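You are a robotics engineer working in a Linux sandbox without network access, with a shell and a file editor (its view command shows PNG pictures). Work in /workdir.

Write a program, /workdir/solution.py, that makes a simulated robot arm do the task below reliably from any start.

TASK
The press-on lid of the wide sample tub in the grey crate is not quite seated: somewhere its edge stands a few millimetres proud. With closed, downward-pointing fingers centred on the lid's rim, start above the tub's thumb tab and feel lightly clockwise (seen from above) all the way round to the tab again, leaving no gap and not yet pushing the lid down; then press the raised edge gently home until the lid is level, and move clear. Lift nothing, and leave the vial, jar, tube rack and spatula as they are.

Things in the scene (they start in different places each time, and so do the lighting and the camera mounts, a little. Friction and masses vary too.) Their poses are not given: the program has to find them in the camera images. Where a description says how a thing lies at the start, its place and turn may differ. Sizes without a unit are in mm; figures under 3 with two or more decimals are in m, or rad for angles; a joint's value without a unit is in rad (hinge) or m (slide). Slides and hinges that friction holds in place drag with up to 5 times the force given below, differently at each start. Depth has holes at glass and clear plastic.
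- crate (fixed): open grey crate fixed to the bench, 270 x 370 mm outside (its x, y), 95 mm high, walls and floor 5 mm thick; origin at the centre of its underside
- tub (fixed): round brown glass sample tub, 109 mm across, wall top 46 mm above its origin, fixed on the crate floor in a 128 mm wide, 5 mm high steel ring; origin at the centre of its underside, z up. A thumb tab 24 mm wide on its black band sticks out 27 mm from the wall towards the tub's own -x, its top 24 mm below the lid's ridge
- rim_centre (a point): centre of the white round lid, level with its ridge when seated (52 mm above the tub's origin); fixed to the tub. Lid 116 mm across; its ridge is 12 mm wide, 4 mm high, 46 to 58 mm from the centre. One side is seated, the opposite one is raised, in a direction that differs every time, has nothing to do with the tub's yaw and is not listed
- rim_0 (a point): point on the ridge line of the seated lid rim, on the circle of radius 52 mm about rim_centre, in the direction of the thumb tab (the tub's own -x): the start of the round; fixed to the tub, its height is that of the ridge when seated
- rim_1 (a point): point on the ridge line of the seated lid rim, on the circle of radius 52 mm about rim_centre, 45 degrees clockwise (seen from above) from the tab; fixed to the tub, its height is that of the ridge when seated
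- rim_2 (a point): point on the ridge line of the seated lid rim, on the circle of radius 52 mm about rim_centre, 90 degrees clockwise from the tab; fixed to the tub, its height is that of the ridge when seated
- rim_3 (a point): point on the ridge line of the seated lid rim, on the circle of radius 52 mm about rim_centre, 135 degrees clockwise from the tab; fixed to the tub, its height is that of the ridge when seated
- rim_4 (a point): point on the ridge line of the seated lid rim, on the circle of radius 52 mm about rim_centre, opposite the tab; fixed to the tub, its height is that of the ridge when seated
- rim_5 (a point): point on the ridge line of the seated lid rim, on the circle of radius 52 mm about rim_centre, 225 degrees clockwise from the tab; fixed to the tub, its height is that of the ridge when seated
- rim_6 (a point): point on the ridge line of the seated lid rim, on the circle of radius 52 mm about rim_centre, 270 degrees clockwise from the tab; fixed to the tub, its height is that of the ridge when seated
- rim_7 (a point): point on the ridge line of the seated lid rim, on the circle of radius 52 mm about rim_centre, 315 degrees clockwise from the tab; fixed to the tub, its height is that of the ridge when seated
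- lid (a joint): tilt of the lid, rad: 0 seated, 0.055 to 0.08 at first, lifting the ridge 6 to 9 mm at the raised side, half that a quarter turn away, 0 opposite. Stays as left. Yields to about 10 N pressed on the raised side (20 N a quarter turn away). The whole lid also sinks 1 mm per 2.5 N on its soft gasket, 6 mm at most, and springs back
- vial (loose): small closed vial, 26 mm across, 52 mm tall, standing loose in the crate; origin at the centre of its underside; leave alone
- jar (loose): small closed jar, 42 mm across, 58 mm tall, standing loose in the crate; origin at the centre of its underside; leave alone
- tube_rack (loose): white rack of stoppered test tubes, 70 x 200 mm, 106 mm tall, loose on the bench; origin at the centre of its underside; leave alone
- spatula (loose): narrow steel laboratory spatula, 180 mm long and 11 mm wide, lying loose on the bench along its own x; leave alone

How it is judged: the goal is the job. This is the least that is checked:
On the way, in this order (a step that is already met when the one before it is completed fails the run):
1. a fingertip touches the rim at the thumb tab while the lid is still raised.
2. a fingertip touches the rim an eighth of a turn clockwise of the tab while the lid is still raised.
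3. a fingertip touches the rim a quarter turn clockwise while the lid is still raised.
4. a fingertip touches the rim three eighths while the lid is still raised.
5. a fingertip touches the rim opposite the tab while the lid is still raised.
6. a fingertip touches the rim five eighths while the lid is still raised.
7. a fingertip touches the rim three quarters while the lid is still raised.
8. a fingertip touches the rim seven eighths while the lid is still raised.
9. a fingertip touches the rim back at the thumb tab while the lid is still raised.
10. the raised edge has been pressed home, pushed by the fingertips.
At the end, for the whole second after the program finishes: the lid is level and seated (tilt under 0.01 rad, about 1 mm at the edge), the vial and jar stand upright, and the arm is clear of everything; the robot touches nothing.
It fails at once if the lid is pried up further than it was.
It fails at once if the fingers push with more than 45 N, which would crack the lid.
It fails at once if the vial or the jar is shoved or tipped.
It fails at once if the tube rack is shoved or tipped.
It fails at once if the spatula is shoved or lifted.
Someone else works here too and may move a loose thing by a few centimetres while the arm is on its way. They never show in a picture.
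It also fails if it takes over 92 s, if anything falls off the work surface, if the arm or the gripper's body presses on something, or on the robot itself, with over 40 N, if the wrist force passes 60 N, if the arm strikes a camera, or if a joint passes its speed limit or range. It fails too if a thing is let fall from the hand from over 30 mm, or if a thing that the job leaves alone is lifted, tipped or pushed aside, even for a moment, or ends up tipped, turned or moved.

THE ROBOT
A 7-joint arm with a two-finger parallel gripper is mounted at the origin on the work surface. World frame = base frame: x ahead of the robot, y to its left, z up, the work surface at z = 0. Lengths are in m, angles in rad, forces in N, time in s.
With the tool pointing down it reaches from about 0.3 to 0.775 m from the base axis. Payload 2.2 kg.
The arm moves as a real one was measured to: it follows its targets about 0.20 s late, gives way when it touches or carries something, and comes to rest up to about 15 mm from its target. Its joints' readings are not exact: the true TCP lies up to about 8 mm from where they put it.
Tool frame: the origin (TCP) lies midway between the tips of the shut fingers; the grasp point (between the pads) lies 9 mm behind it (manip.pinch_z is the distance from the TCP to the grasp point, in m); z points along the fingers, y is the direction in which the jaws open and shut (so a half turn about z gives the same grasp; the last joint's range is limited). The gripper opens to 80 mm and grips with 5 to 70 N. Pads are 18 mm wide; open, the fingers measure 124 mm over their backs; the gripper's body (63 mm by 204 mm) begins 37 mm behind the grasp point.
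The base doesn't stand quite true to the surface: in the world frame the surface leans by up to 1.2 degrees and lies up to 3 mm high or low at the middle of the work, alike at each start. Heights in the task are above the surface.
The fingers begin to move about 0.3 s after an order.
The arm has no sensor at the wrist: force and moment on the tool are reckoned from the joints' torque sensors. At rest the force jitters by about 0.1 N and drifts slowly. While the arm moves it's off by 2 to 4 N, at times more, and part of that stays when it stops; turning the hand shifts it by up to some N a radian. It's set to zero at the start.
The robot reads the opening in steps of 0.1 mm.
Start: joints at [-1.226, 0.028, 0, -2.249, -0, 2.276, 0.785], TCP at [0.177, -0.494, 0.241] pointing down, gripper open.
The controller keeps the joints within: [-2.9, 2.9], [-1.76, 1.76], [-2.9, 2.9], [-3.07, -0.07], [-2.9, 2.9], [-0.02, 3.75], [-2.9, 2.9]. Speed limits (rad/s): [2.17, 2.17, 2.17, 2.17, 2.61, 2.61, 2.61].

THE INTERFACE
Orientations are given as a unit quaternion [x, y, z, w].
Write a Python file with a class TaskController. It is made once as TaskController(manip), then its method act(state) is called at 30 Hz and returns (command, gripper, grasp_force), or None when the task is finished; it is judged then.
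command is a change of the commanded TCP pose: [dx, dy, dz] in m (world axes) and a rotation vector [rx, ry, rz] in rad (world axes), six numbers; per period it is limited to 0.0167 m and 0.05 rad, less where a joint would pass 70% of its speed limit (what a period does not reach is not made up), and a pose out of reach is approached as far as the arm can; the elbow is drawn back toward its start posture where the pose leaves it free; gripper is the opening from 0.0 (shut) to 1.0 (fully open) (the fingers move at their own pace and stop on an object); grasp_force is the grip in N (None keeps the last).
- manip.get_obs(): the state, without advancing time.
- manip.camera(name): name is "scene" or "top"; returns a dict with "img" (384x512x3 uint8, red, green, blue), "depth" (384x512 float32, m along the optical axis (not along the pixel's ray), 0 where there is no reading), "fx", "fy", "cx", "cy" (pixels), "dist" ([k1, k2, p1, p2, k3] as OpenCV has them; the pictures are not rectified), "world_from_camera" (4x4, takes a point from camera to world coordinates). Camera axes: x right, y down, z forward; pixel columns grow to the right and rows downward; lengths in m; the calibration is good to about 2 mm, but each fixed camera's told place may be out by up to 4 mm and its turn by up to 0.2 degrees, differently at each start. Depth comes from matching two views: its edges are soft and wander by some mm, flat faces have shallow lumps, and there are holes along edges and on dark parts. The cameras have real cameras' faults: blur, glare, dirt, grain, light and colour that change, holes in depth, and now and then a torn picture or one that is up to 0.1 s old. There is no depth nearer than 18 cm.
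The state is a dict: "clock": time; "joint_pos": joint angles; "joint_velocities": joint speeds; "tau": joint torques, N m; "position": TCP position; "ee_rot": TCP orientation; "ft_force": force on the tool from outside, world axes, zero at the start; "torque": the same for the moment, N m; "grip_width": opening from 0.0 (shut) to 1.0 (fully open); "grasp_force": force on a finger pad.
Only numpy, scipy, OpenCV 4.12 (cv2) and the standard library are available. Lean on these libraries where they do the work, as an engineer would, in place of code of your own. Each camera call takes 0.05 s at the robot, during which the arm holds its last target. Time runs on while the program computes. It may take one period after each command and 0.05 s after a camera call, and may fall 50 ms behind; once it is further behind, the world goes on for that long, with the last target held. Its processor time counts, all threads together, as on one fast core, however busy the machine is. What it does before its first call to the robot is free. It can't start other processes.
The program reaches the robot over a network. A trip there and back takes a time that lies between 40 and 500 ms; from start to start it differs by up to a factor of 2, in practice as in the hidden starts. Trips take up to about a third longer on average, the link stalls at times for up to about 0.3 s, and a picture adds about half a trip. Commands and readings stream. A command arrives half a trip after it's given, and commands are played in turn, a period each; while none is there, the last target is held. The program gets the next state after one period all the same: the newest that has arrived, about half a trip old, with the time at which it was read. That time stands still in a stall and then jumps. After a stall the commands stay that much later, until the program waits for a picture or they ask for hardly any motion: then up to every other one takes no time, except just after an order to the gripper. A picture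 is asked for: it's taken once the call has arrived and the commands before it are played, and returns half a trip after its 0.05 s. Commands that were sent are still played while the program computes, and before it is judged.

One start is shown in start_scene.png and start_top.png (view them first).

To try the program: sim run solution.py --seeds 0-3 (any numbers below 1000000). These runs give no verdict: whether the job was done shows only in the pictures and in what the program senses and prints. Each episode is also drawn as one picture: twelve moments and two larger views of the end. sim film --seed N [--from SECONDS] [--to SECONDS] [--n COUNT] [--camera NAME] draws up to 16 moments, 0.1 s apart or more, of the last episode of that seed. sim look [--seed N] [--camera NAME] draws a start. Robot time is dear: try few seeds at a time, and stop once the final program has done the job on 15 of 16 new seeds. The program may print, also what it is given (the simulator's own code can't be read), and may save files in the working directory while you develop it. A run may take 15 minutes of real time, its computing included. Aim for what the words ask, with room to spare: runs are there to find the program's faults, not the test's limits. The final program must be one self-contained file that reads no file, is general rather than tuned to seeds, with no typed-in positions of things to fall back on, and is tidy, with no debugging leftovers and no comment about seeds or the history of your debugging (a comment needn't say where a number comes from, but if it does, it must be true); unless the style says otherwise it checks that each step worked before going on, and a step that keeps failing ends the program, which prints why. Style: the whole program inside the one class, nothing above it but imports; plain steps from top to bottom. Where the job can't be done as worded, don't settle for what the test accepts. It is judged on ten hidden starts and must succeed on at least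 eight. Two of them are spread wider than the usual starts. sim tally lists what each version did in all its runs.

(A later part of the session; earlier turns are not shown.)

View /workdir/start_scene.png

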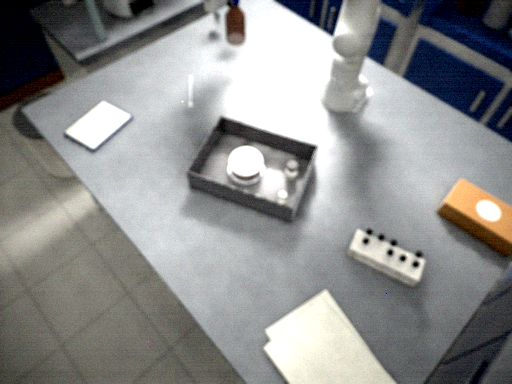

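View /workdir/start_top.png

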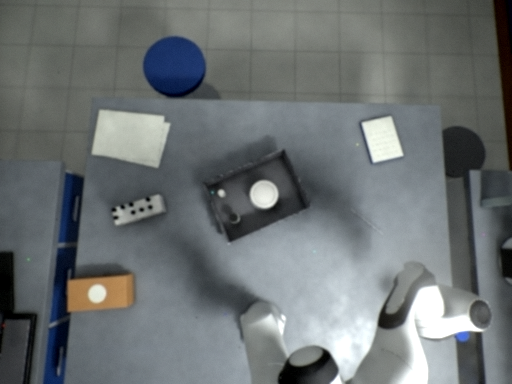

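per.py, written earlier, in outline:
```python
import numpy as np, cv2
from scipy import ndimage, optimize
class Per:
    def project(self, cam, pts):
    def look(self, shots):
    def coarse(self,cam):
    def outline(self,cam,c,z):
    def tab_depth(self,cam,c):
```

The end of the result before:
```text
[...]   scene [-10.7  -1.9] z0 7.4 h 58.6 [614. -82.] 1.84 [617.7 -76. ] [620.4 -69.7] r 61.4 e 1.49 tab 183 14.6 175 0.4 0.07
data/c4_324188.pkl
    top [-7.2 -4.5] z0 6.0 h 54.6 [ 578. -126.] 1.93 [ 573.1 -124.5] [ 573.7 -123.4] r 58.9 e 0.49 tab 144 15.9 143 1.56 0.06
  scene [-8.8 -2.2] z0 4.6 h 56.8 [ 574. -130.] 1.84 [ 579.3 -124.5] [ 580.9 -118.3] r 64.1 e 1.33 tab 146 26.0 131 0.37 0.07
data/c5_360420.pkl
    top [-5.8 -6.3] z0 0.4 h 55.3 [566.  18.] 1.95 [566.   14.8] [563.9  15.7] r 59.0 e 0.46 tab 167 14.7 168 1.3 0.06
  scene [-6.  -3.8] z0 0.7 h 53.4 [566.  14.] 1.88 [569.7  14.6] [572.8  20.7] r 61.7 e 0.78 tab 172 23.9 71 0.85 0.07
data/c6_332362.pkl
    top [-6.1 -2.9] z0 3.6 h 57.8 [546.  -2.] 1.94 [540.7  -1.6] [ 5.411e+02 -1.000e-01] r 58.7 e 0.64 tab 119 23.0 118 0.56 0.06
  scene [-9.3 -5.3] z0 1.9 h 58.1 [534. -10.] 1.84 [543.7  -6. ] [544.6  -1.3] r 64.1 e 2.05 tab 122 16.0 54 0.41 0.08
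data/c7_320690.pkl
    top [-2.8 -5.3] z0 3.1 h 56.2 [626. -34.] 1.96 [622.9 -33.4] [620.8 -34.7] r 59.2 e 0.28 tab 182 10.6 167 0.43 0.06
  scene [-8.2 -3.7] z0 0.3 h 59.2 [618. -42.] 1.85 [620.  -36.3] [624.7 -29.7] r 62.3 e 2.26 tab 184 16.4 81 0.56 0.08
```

```bash
cd /workdir; mkdir -p logs; cat > ex1.py <<'E'
import numpy as np, pickle, sys, cv2
from scipy.spatial.transform import Rotation as R
E
sed -n '2,/^if __name__/p' per.py | sed '$d' >> ex1.py; cat >> ex1.py <<'E'
class TaskController(Per):
    def __init__(s,m):
        s.m=m; s.g=s.run(); s.log=[]; s.cmd=None; s.ph=0; s.pics={}
    def act(s,st):
        s.st=st
        if s.cmd is None: s.cmd=st['position'].copy(); s.rot=R.from_quat(st['ee_rot'])
        try: p,r=next(s.g)
        except StopIteration:
            pickle.dump(dict(log=np.array(s.log),pics=s.pics,c=s.c,z0=s.z0),open('/workdir/logs/e1_%d.pkl'%(s.c[0]*1e3),'wb')); return None
        d=np.r_[p-s.cmd,(r*s.rot.inv()).as_rotvec()]; s.cmd=p.copy(); s.rot=r
        s.log.append(np.r_[st['clock'],s.ph,s.cmd,st['position'],st['ft_force'],st['torque'],st['ee_rot'],st['joint_pos'],st['joint_velocities'],st['tau']])
        return d,0.,20.
    def move(s,p,T,r=None):
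        p0=s.cmd.copy(); r0=s.rot; w=np.zeros(3) if r is None else (r*r0.inv()).as_rotvec(); n=int(T*30)
        for i in range(1,n+1):
            u=i/n; u=u*u*(3-2*u); yield p0+(p-p0)*u, R.from_rotvec(w*u)*r0
    def wait(s,T): yield from s.move(s.cmd,T)
    def snap(s,n): s.pics[n]=dict(st=s.st,**{k:[s.m.camera(k) for _ in range(2)] for k in('top','scene')})
    def run(s):
        s.snap('start'); cam=s.look(s.pics['start']['top']); c0,_=s.coarse(cam); z0=cam['plane']@[*c0,1]
        c,_,_=s.outline(cam,c0,z0+.057); a0=np.radians(s.tab_depth(cam,c)[0].argmax()); s.c=c; s.z0=z0
        rim=lambda a,h: np.r_[c+.052*np.array([np.cos(a),np.sin(a)]),z0+h]
        s.ph=1; yield from s.move(rim(a0,.2),3.5,R.from_quat([1,0,0,0]))
        yield from s.move(rim(a0,.09),1.5); yield from s.wait(1.5); s.snap('hover')
        for ph,T in((2,12),(3,12)):
            s.ph=ph
            for i in range(T*30): yield rim(a0-2*np.pi*(i+1)/(T*30),.09),s.rot
            yield from s.wait(1.5)
        s.ph=4; f0=s.st['ft_force'][2]
        while s.st['ft_force'][2]-f0<6 and s.cmd[2]>z0+.035: yield s.cmd-[0,0,.004/30],s.rot
        s.ph=5; yield from s.wait(1.5); s.snap('touch')
        s.ph=6; yield from s.move(s.cmd+[0,0,.02],4); yield from s.wait(1)
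        yield from s.move(s.cmd+[0,0,.1],1)
E
sim run ex1.py --seeds 0-1; ls logs pics
cat > pl.py <<'E'
import numpy as np, cv2
def plot(t,panels,fn,W=1500,H=210,marks=()):
    im=np.full((H*len(panels),W,3),255,'u1'); cols=[(0,0,220),(0,150,0),(220,0,0),(0,0,0),(200,0,200)]
    X=lambda x:(60+(x-t.min())/np.ptp(t)*(W-70))
    for k,(name,Y) in enumerate(panels):
        Y=np.asarray(Y).reshape(len(t),-1); lo,hi=np.nanmin(Y),np.nanmax(Y)+1e-9
        f=lambda y:k*H+H-18-(y-lo)/(hi-lo)*(H-30)
        st=min(s*10.**e for e in range(-4,4) for s in(1,2,5) if s*10.**e>(hi-lo)/9)
        for y in np.arange(np.ceil(lo/st)*st,hi,st):
            cv2.line(im,(60,int(f(y))),(W,int(f(y))),(220,)*3); cv2.putText(im,'%.4g'%round(y,6),(2,int(f(y))+4),0,.4,(0,0,0))
        for x in np.arange(np.ceil(t.min()/2)*2,t.max(),2):
            cv2.line(im,(int(X(x)),k*H),(int(X(x)),k*H+H-14),(235,)*3); cv2.putText(im,'%d'%x,(int(X(x))-6,k*H+H-3),0,.35,(0,0,0))
        for x in marks: cv2.line(im,(int(X(x)),k*H),(int(X(x)),k*H+H-14),(0,190,255))
        for j in range(Y.shape[1]):
            ok=np.isfinite(Y[:,j]); cv2.polylines(im,[np.c_[X(t),f(Y[:,j])][ok].astype('i4')],False,cols[j%5],1,cv2.LINE_AA)
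        cv2.putText(im,name,(70,k*H+14),0,.5,(0,0,0))
    if fn: cv2.imwrite(fn,im)
    return im
E
cat > p1.py <<'E'
import pickle,glob,sys
from pl import *
from scipy.spatial.transform import Rotation as R
for n,f in enumerate(sorted(glob.glob('logs/e1*'))):
    d=pickle.load(open(f,'rb')); L=d['log']; L=L[L[:,0]>6][:-30]; t=L[:,0]
    o=np.r_[d['c'],d['z0']]
    plot(t,[('pos-cmd',(L[:,5:8]-L[:,2:5])*1e3),('z cmd,pos',(L[:,[4,7]]-o[2]).clip(0,.1)*1e3),('F',L[:,8:11]),('M',L[:,11:14]),('rot',(R.from_quat(L[:,14:18])*R.from_quat([1,0,0,0])).as_rotvec()),('qd',L[:,[25,26,28,30,31]].clip(-.15,.15))],'p%d.png'%n,marks=t[1:][np.diff(L[:,1])!=0])
E
python3 p1.py
```

View /workdir/p0.png

View /workdir/p1.png

```text
seed 0: ran (55.55 s)
  peaks (forces smoothed over 0.04 s; joint_speed as a share of its limit): {'wrist_N': 7.81, 'joint_speed': 0.16}
seed 1: ran (55.68 s)
  peaks (forces smoothed over 0.04 s; joint_speed as a share of its limit): {'wrist_N': 7.61, 'joint_speed': 0.22}
seed 0 drawn, picture: /workdir/pics/film_10_0.png
seed 1 drawn, picture: /workdir/pics/film_10_1.png
2 run
logs:
e1_600.pkl
e1_626.pkl

pics:
film_10_0.png
film_10_1.png
```

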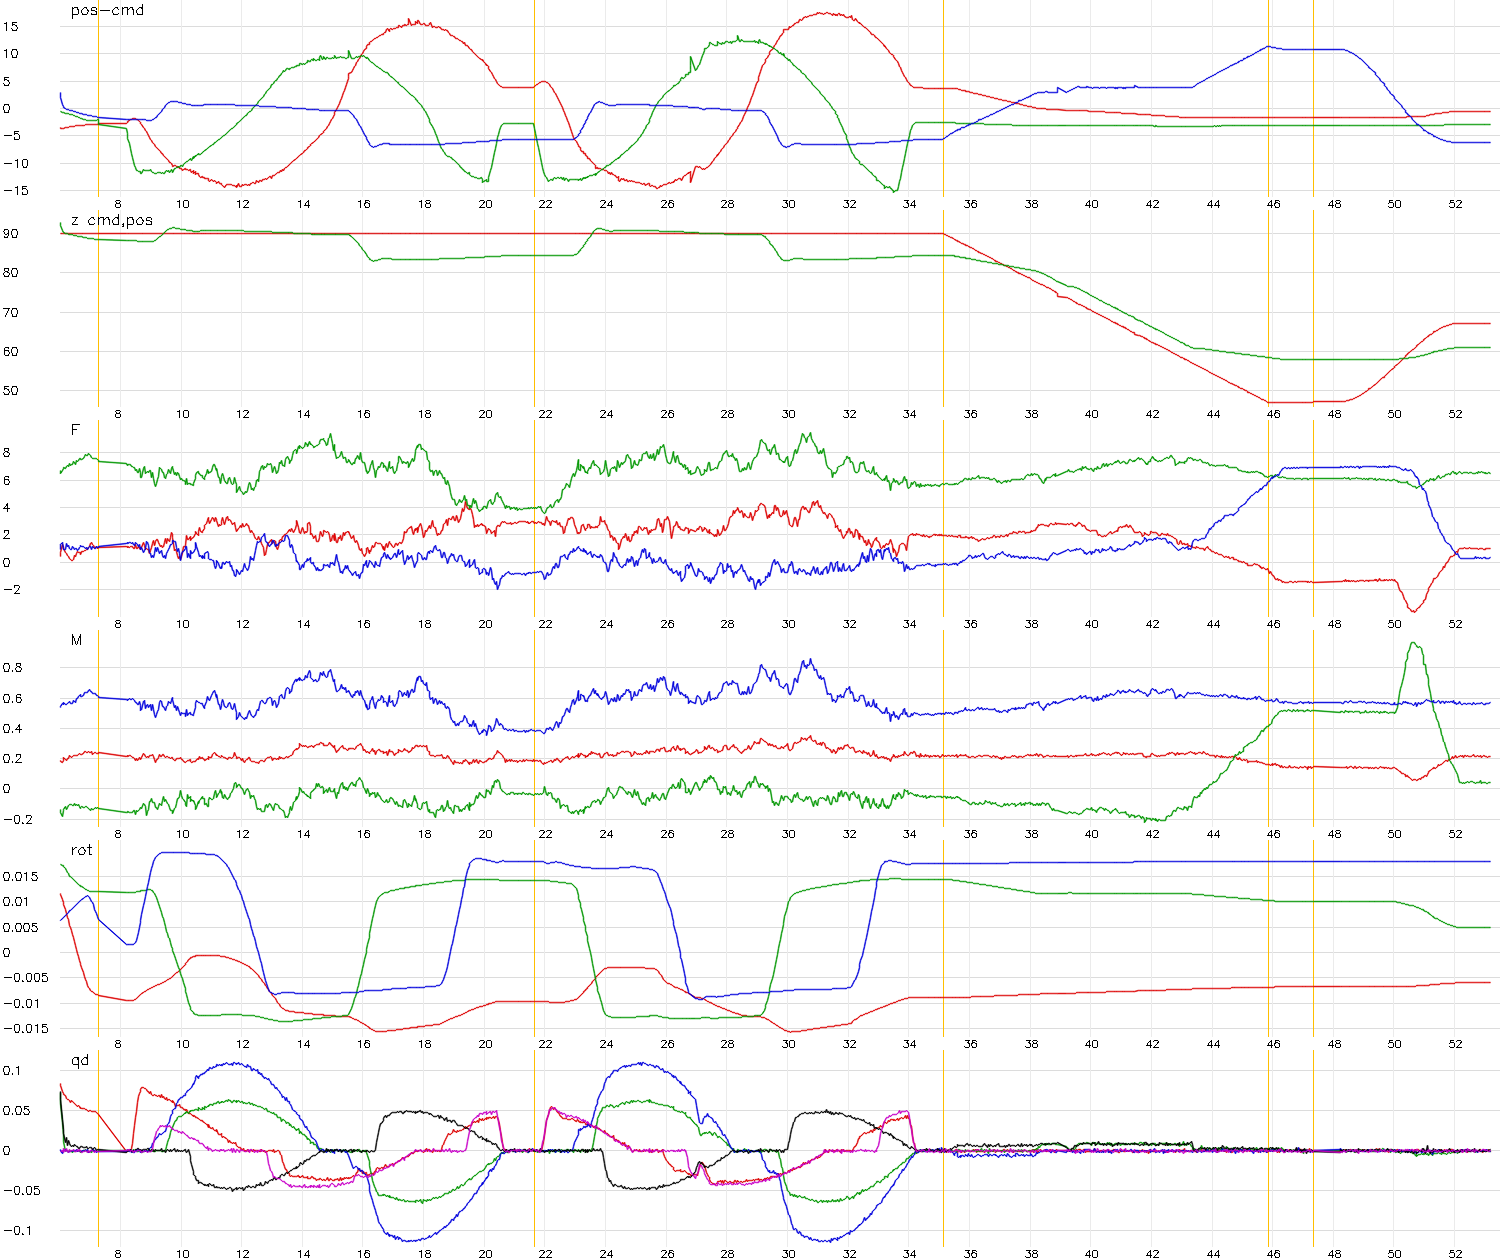

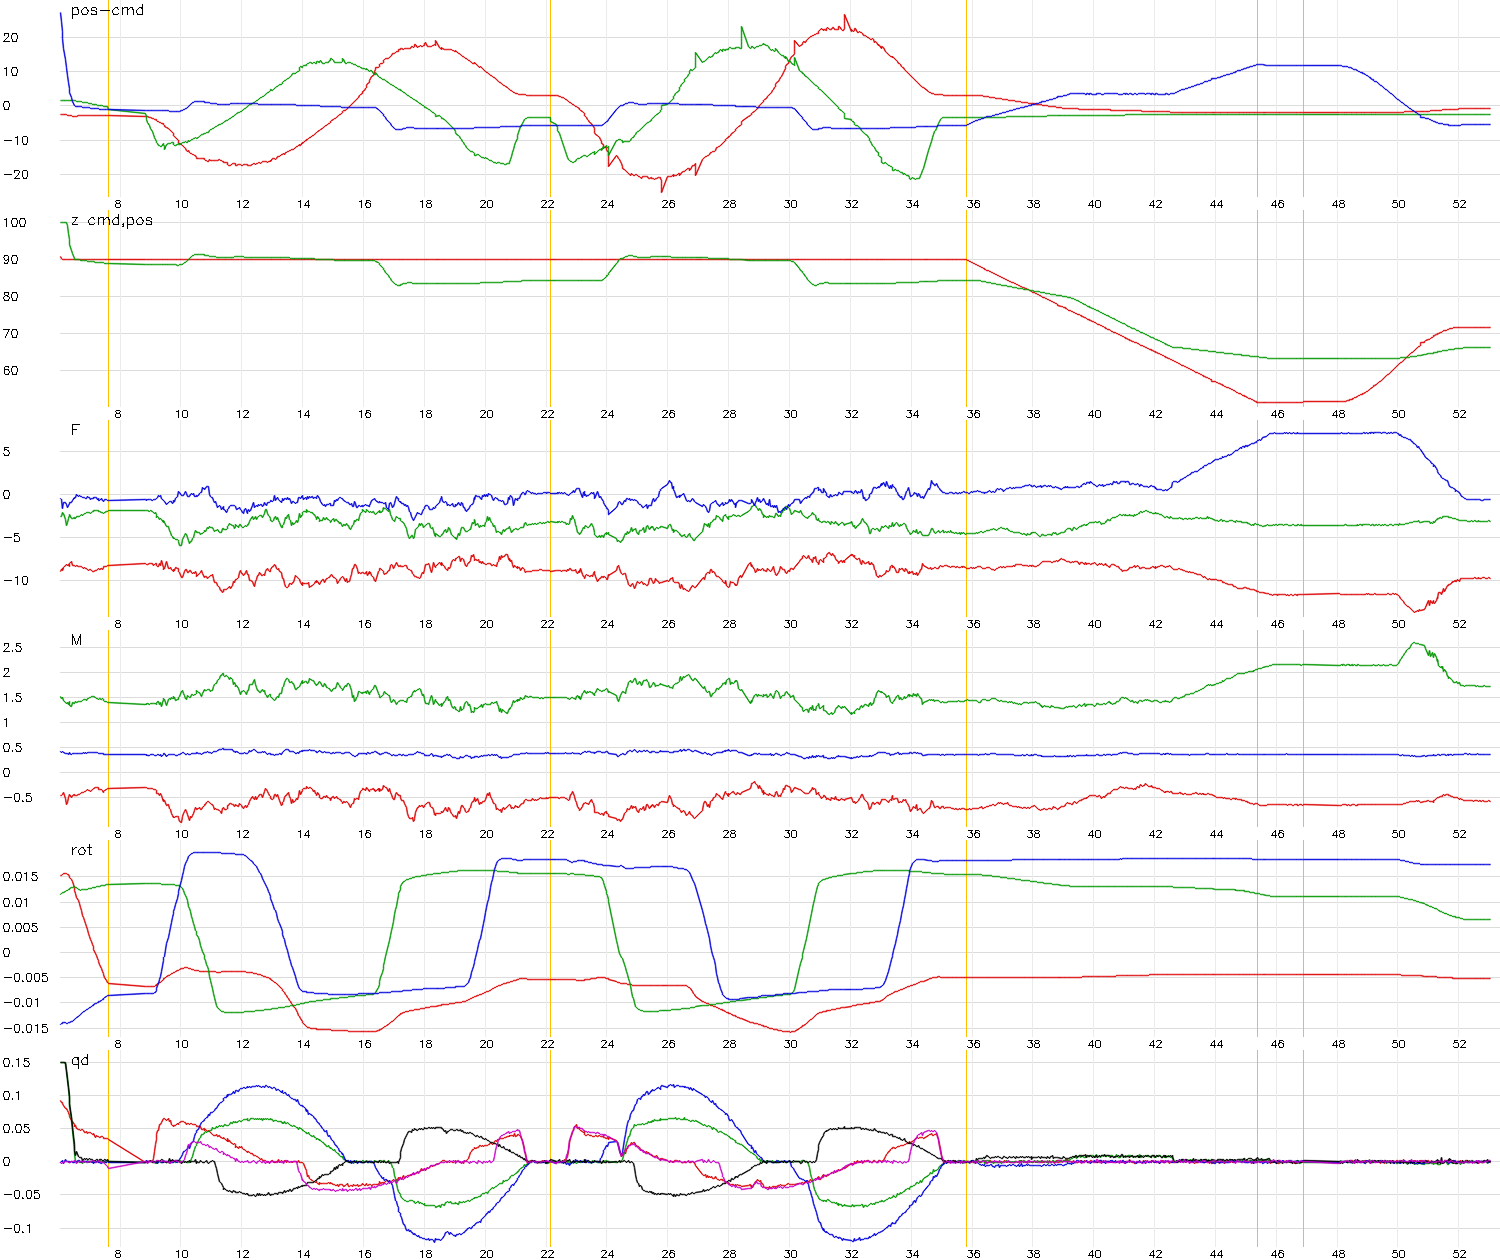

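```bash
cd /workdir; cat > v2.py <<'E'
import pickle,glob,cv2,numpy as np
from per import Per
p=Per(); rows=[]
for f in sorted(glob.glob('logs/e1*')):
    d=pickle.load(open(f,'rb')); C=np.r_[d['c'],d['z0']+.09]
    for k in('scene','top'):
      row=[]
      for n in('start','hover','touch'):
        cam=d['pics'][n][k][0]; u,v=p.project(cam,C).astype(int); I=np.mean([c['img'] for c in d['pics'][n][k]],0).astype('u1')
        im=cv2.resize(I[v-45:v+35,u-50:u+50,::-1],None,fx=6,fy=6,interpolation=cv2.INTER_CUBIC)
        q=(p.project(cam,d['pics'][n]['st']['position'])-[u-50,v-45]+.5)*6
        cv2.circle(im,tuple(q.astype(int).tolist()),3,(0,0,255),-1); row.append(im)
      rows.append(np.hstack(row))
cv2.imwrite('a.png',np.vstack(rows))
E
python3 v2.py
cat > kin.py <<'E'
import numpy as np
from scipy.spatial.transform import Rotation as R
def fk(q):
    T=np.eye(4); ax=[];og=[]
    for (a,d,al),t in zip([(0,.333,0),(0,0,-1),(0,.316,1),(.0825,0,1),(-.0825,.384,-1),(0,0,1),(.088,0,1)],q):
        c,s=np.cos(t),np.sin(t); ca,sa=1-abs(al),al
        T=T@np.array([[c,-s,0,a],[s*ca,c*ca,-sa,-d*sa],[s*sa,c*sa,ca,d*ca],[0,0,0,1]]); ax.append(T[:3,2]);og.append(T[:3,3])
    p=T[:3,3]+T[:3,2]*(.107+.1034+.0088); ax=np.array(ax)
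    return p,T,np.vstack([np.cross(ax,p-np.array(og)).T,ax.T])
if __name__=='__main__':
  import pickle,glob
  from pl import *
  np.set_printoptions(precision=4,suppress=True,linewidth=150)
  for n,f in enumerate(sorted(glob.glob('logs/e1*'))):
    d=pickle.load(open(f,'rb')); L=d['log']; L=L[L[:,1]>1][:-30]; t=L[:,0]
    print(fk(L[0,18:25])[0]-L[0,5:8],L[0,18:25]); print(fk(L[0,18:25])[2])
    best=None; Js=np.array([fk(q)[2] for q in L[:,18:25]])
    lag=12 if n==0 else 14
    E=np.c_[np.roll(L[:,2:5],lag,0)-L[:,5:8],-(R.from_quat(L[:,14:18])*R.from_quat([1,0,0,0])).as_rotvec()]
    e=np.array([np.linalg.pinv(J)@x for J,x in zip(Js,E)])*1e3; e[:lag]=0
    plot(t,[('e2,4,6',e[:,[1,3,5]]),('qd',L[:,[26,28,30]].clip(-.03,.03)),('e1,3,5,7',e[:,[0,2,4,6]]),('qd',L[:,[25,27,29,31]].clip(-.03,.03)),('q3',L[:,20]),('tau',L[:,[33,35,37]]-L[-1,[33,35,37]])],'p%d.png'%n)
E
python3 kin.py
```

View /workdir/a.png

View /workdir/p0.png

```text
[ 0. -0. -0.] [ 0.0385  0.3988  0.1291 -2.1929 -0.1051  2.5731  1.0259]
[[-0.0945 -0.2439 -0.0908  0.5005 -0.0107  0.2136  0.    ]
 [ 0.5465 -0.0094  0.5983  0.0615  0.0425  0.0543 -0.    ]
 [ 0.     -0.5497  0.0285  0.3562 -0.0002  0.085   0.    ]
 [ 0.     -0.0385  0.388   0.1567  0.5119  0.2445 -0.012 ]
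 [ 0.      0.9993  0.015  -0.9864  0.1244 -0.9696 -0.0085]
 [ 1.      0.      0.9215 -0.05   -0.85    0.0053 -0.9999]]
[-0. -0. -0.] [-0.2351  0.4369  0.1037 -2.1128 -0.0905  2.5331  0.7277]
[[ 0.0754 -0.2339  0.092   0.4852  0.0035  0.2199 -0.    ]
 [ 0.5713  0.056   0.6166 -0.0852  0.053  -0.014   0.    ]
 [-0.     -0.5731  0.0253  0.3679 -0.0004  0.0851 -0.    ]
 [ 0.      0.233   0.4115 -0.1405  0.5592 -0.0661 -0.0135]
 [ 0.      0.9725 -0.0986 -0.9891 -0.0428 -0.9978 -0.006 ]
 [ 1.      0.      0.9061 -0.0438 -0.8279  0.0069 -0.9999]]
```

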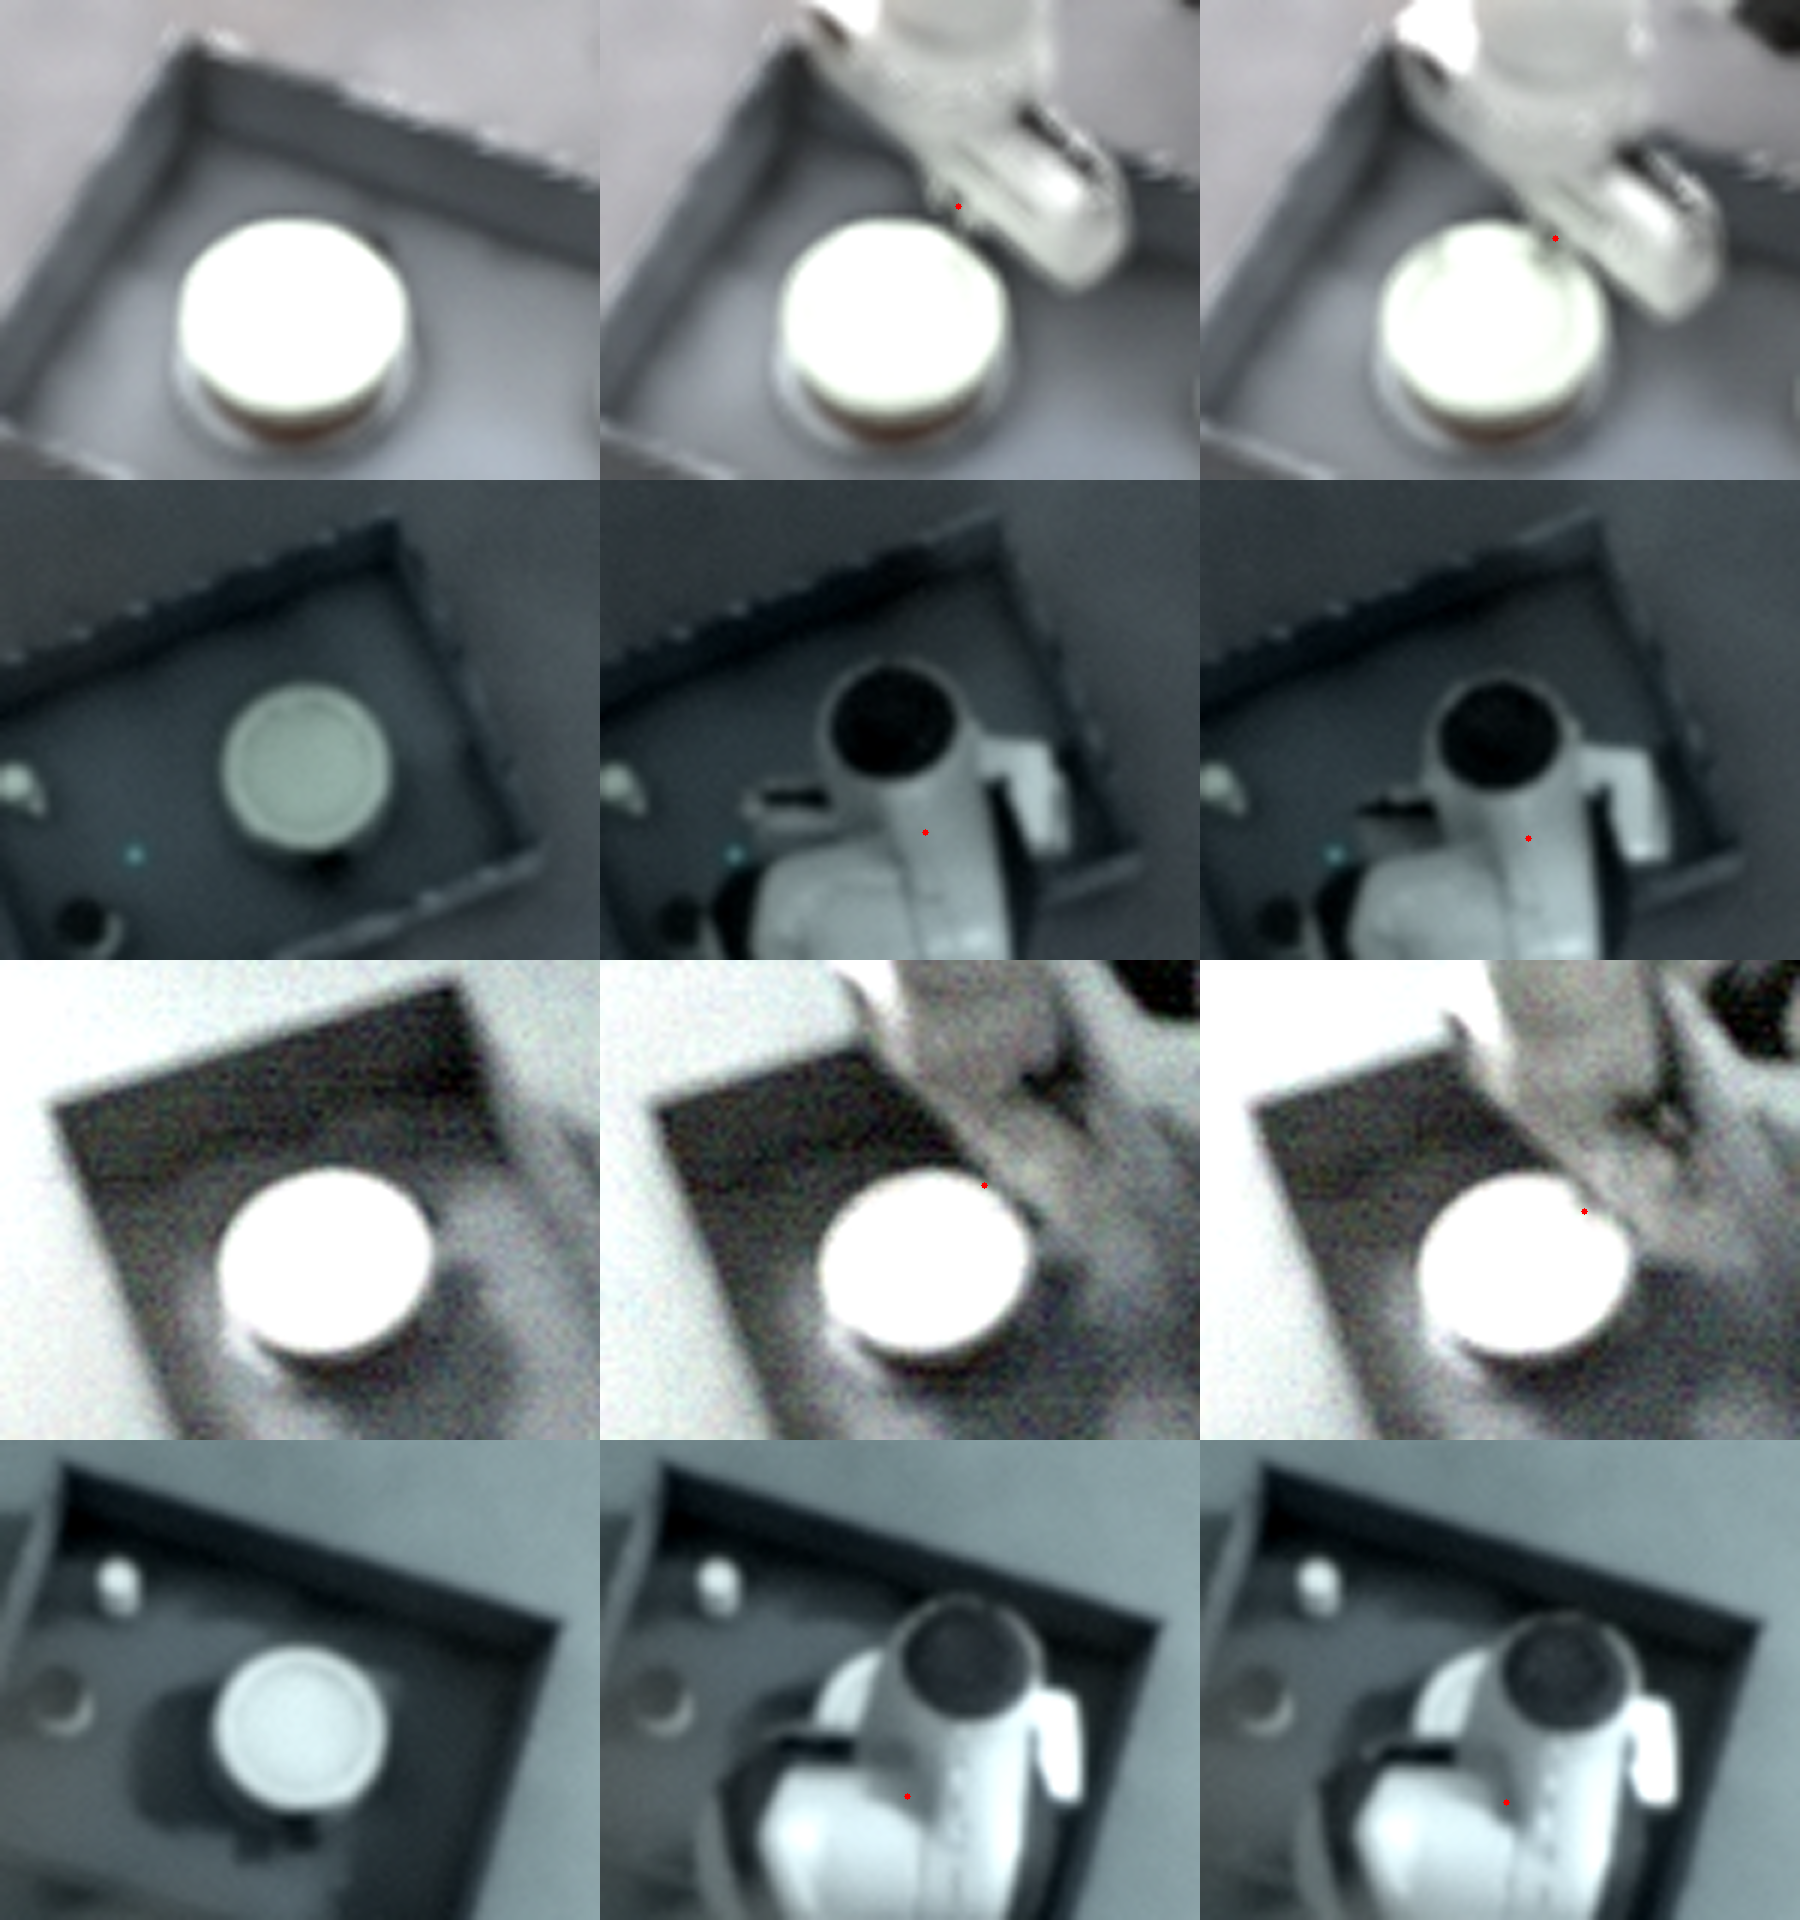

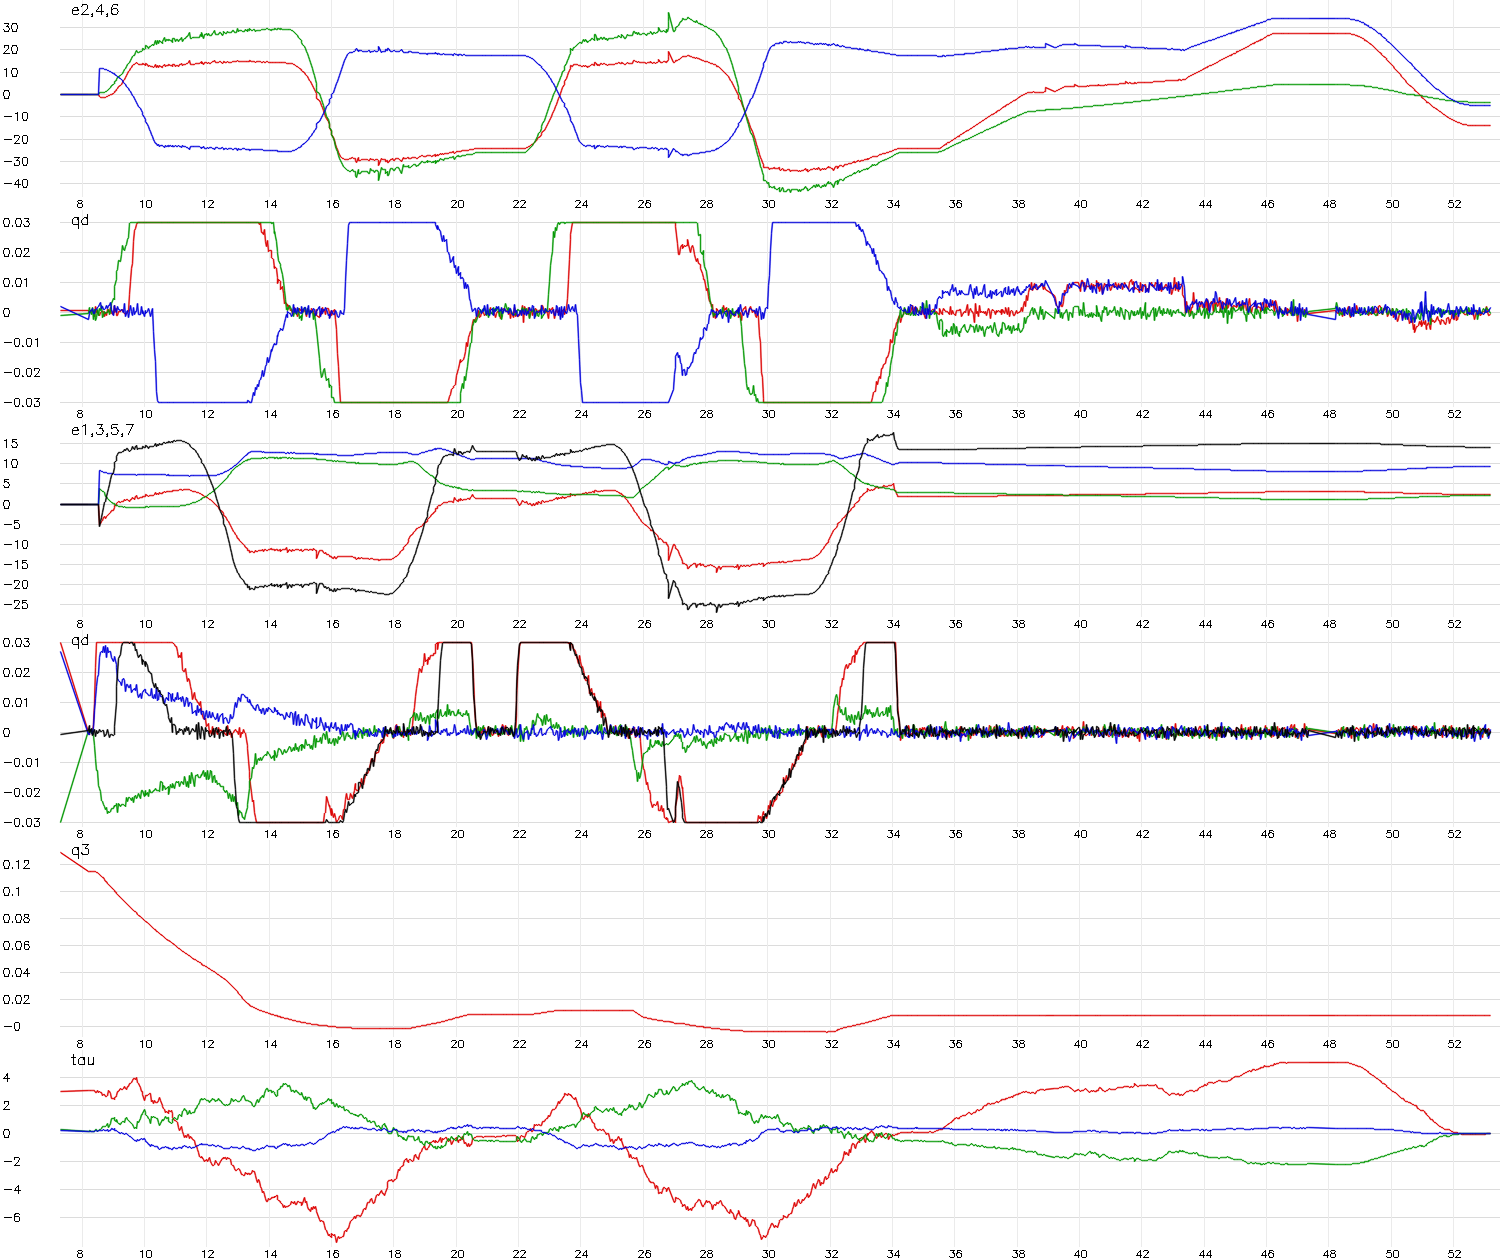

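```bash
cd /workdir; cat > fit.py <<'E'
import pickle,glob
from kin import *
from pl import *
np.set_printoptions(precision=3,suppress=True,linewidth=150)
Kq=np.diag([40,30,50,25,35,25,10.]);Kx=np.diag([400,400,400,15,15,15.])
for n,f in enumerate(sorted(glob.glob('logs/e1*'))):
    d=pickle.load(open(f,'rb')); L=d['log']; L=L[L[:,1]>1][:-30]; t=L[:,0]
    Js=np.array([fk(q)[2] for q in L[:,18:25]])
    lag=8 if n==0 else 10
    E=np.c_[np.roll(L[:,2:5],lag,0)-L[:,5:8],-(R.from_quat(L[:,14:18])*R.from_quat([1,0,0,0])).as_rotvec()];E[:lag]=0
    T=np.array([(J.T@Kx@J+Kq)@np.linalg.pinv(J)@x for J,x in zip(Js,E)])
    J=Js[-1]; print(np.linalg.inv((J@np.linalg.inv(J.T@Kx@J+Kq)@J.T)[:3,:3]))
    plot(t,[('T2,4,6',T[:,[1,3,5]]),('qd',L[:,[26,28,30]].clip(-.03,.03)),('T1,3,5,7',T[:,[0,2,4,6]]),('qd',L[:,[25,27,29,31]].clip(-.03,.03))],'p%d.png'%n,H=300)
E
python3 fit.py
```

View /workdir/p0.png

View /workdir/p1.png

```text
[[ 678.366   33.846 -178.267]
 [  33.846  486.604  -30.177]
 [-178.267  -30.177  636.417]]
[[ 692.541  -29.205 -173.457]
 [ -29.205  479.794   23.685]
 [-173.457   23.685  615.129]]
```

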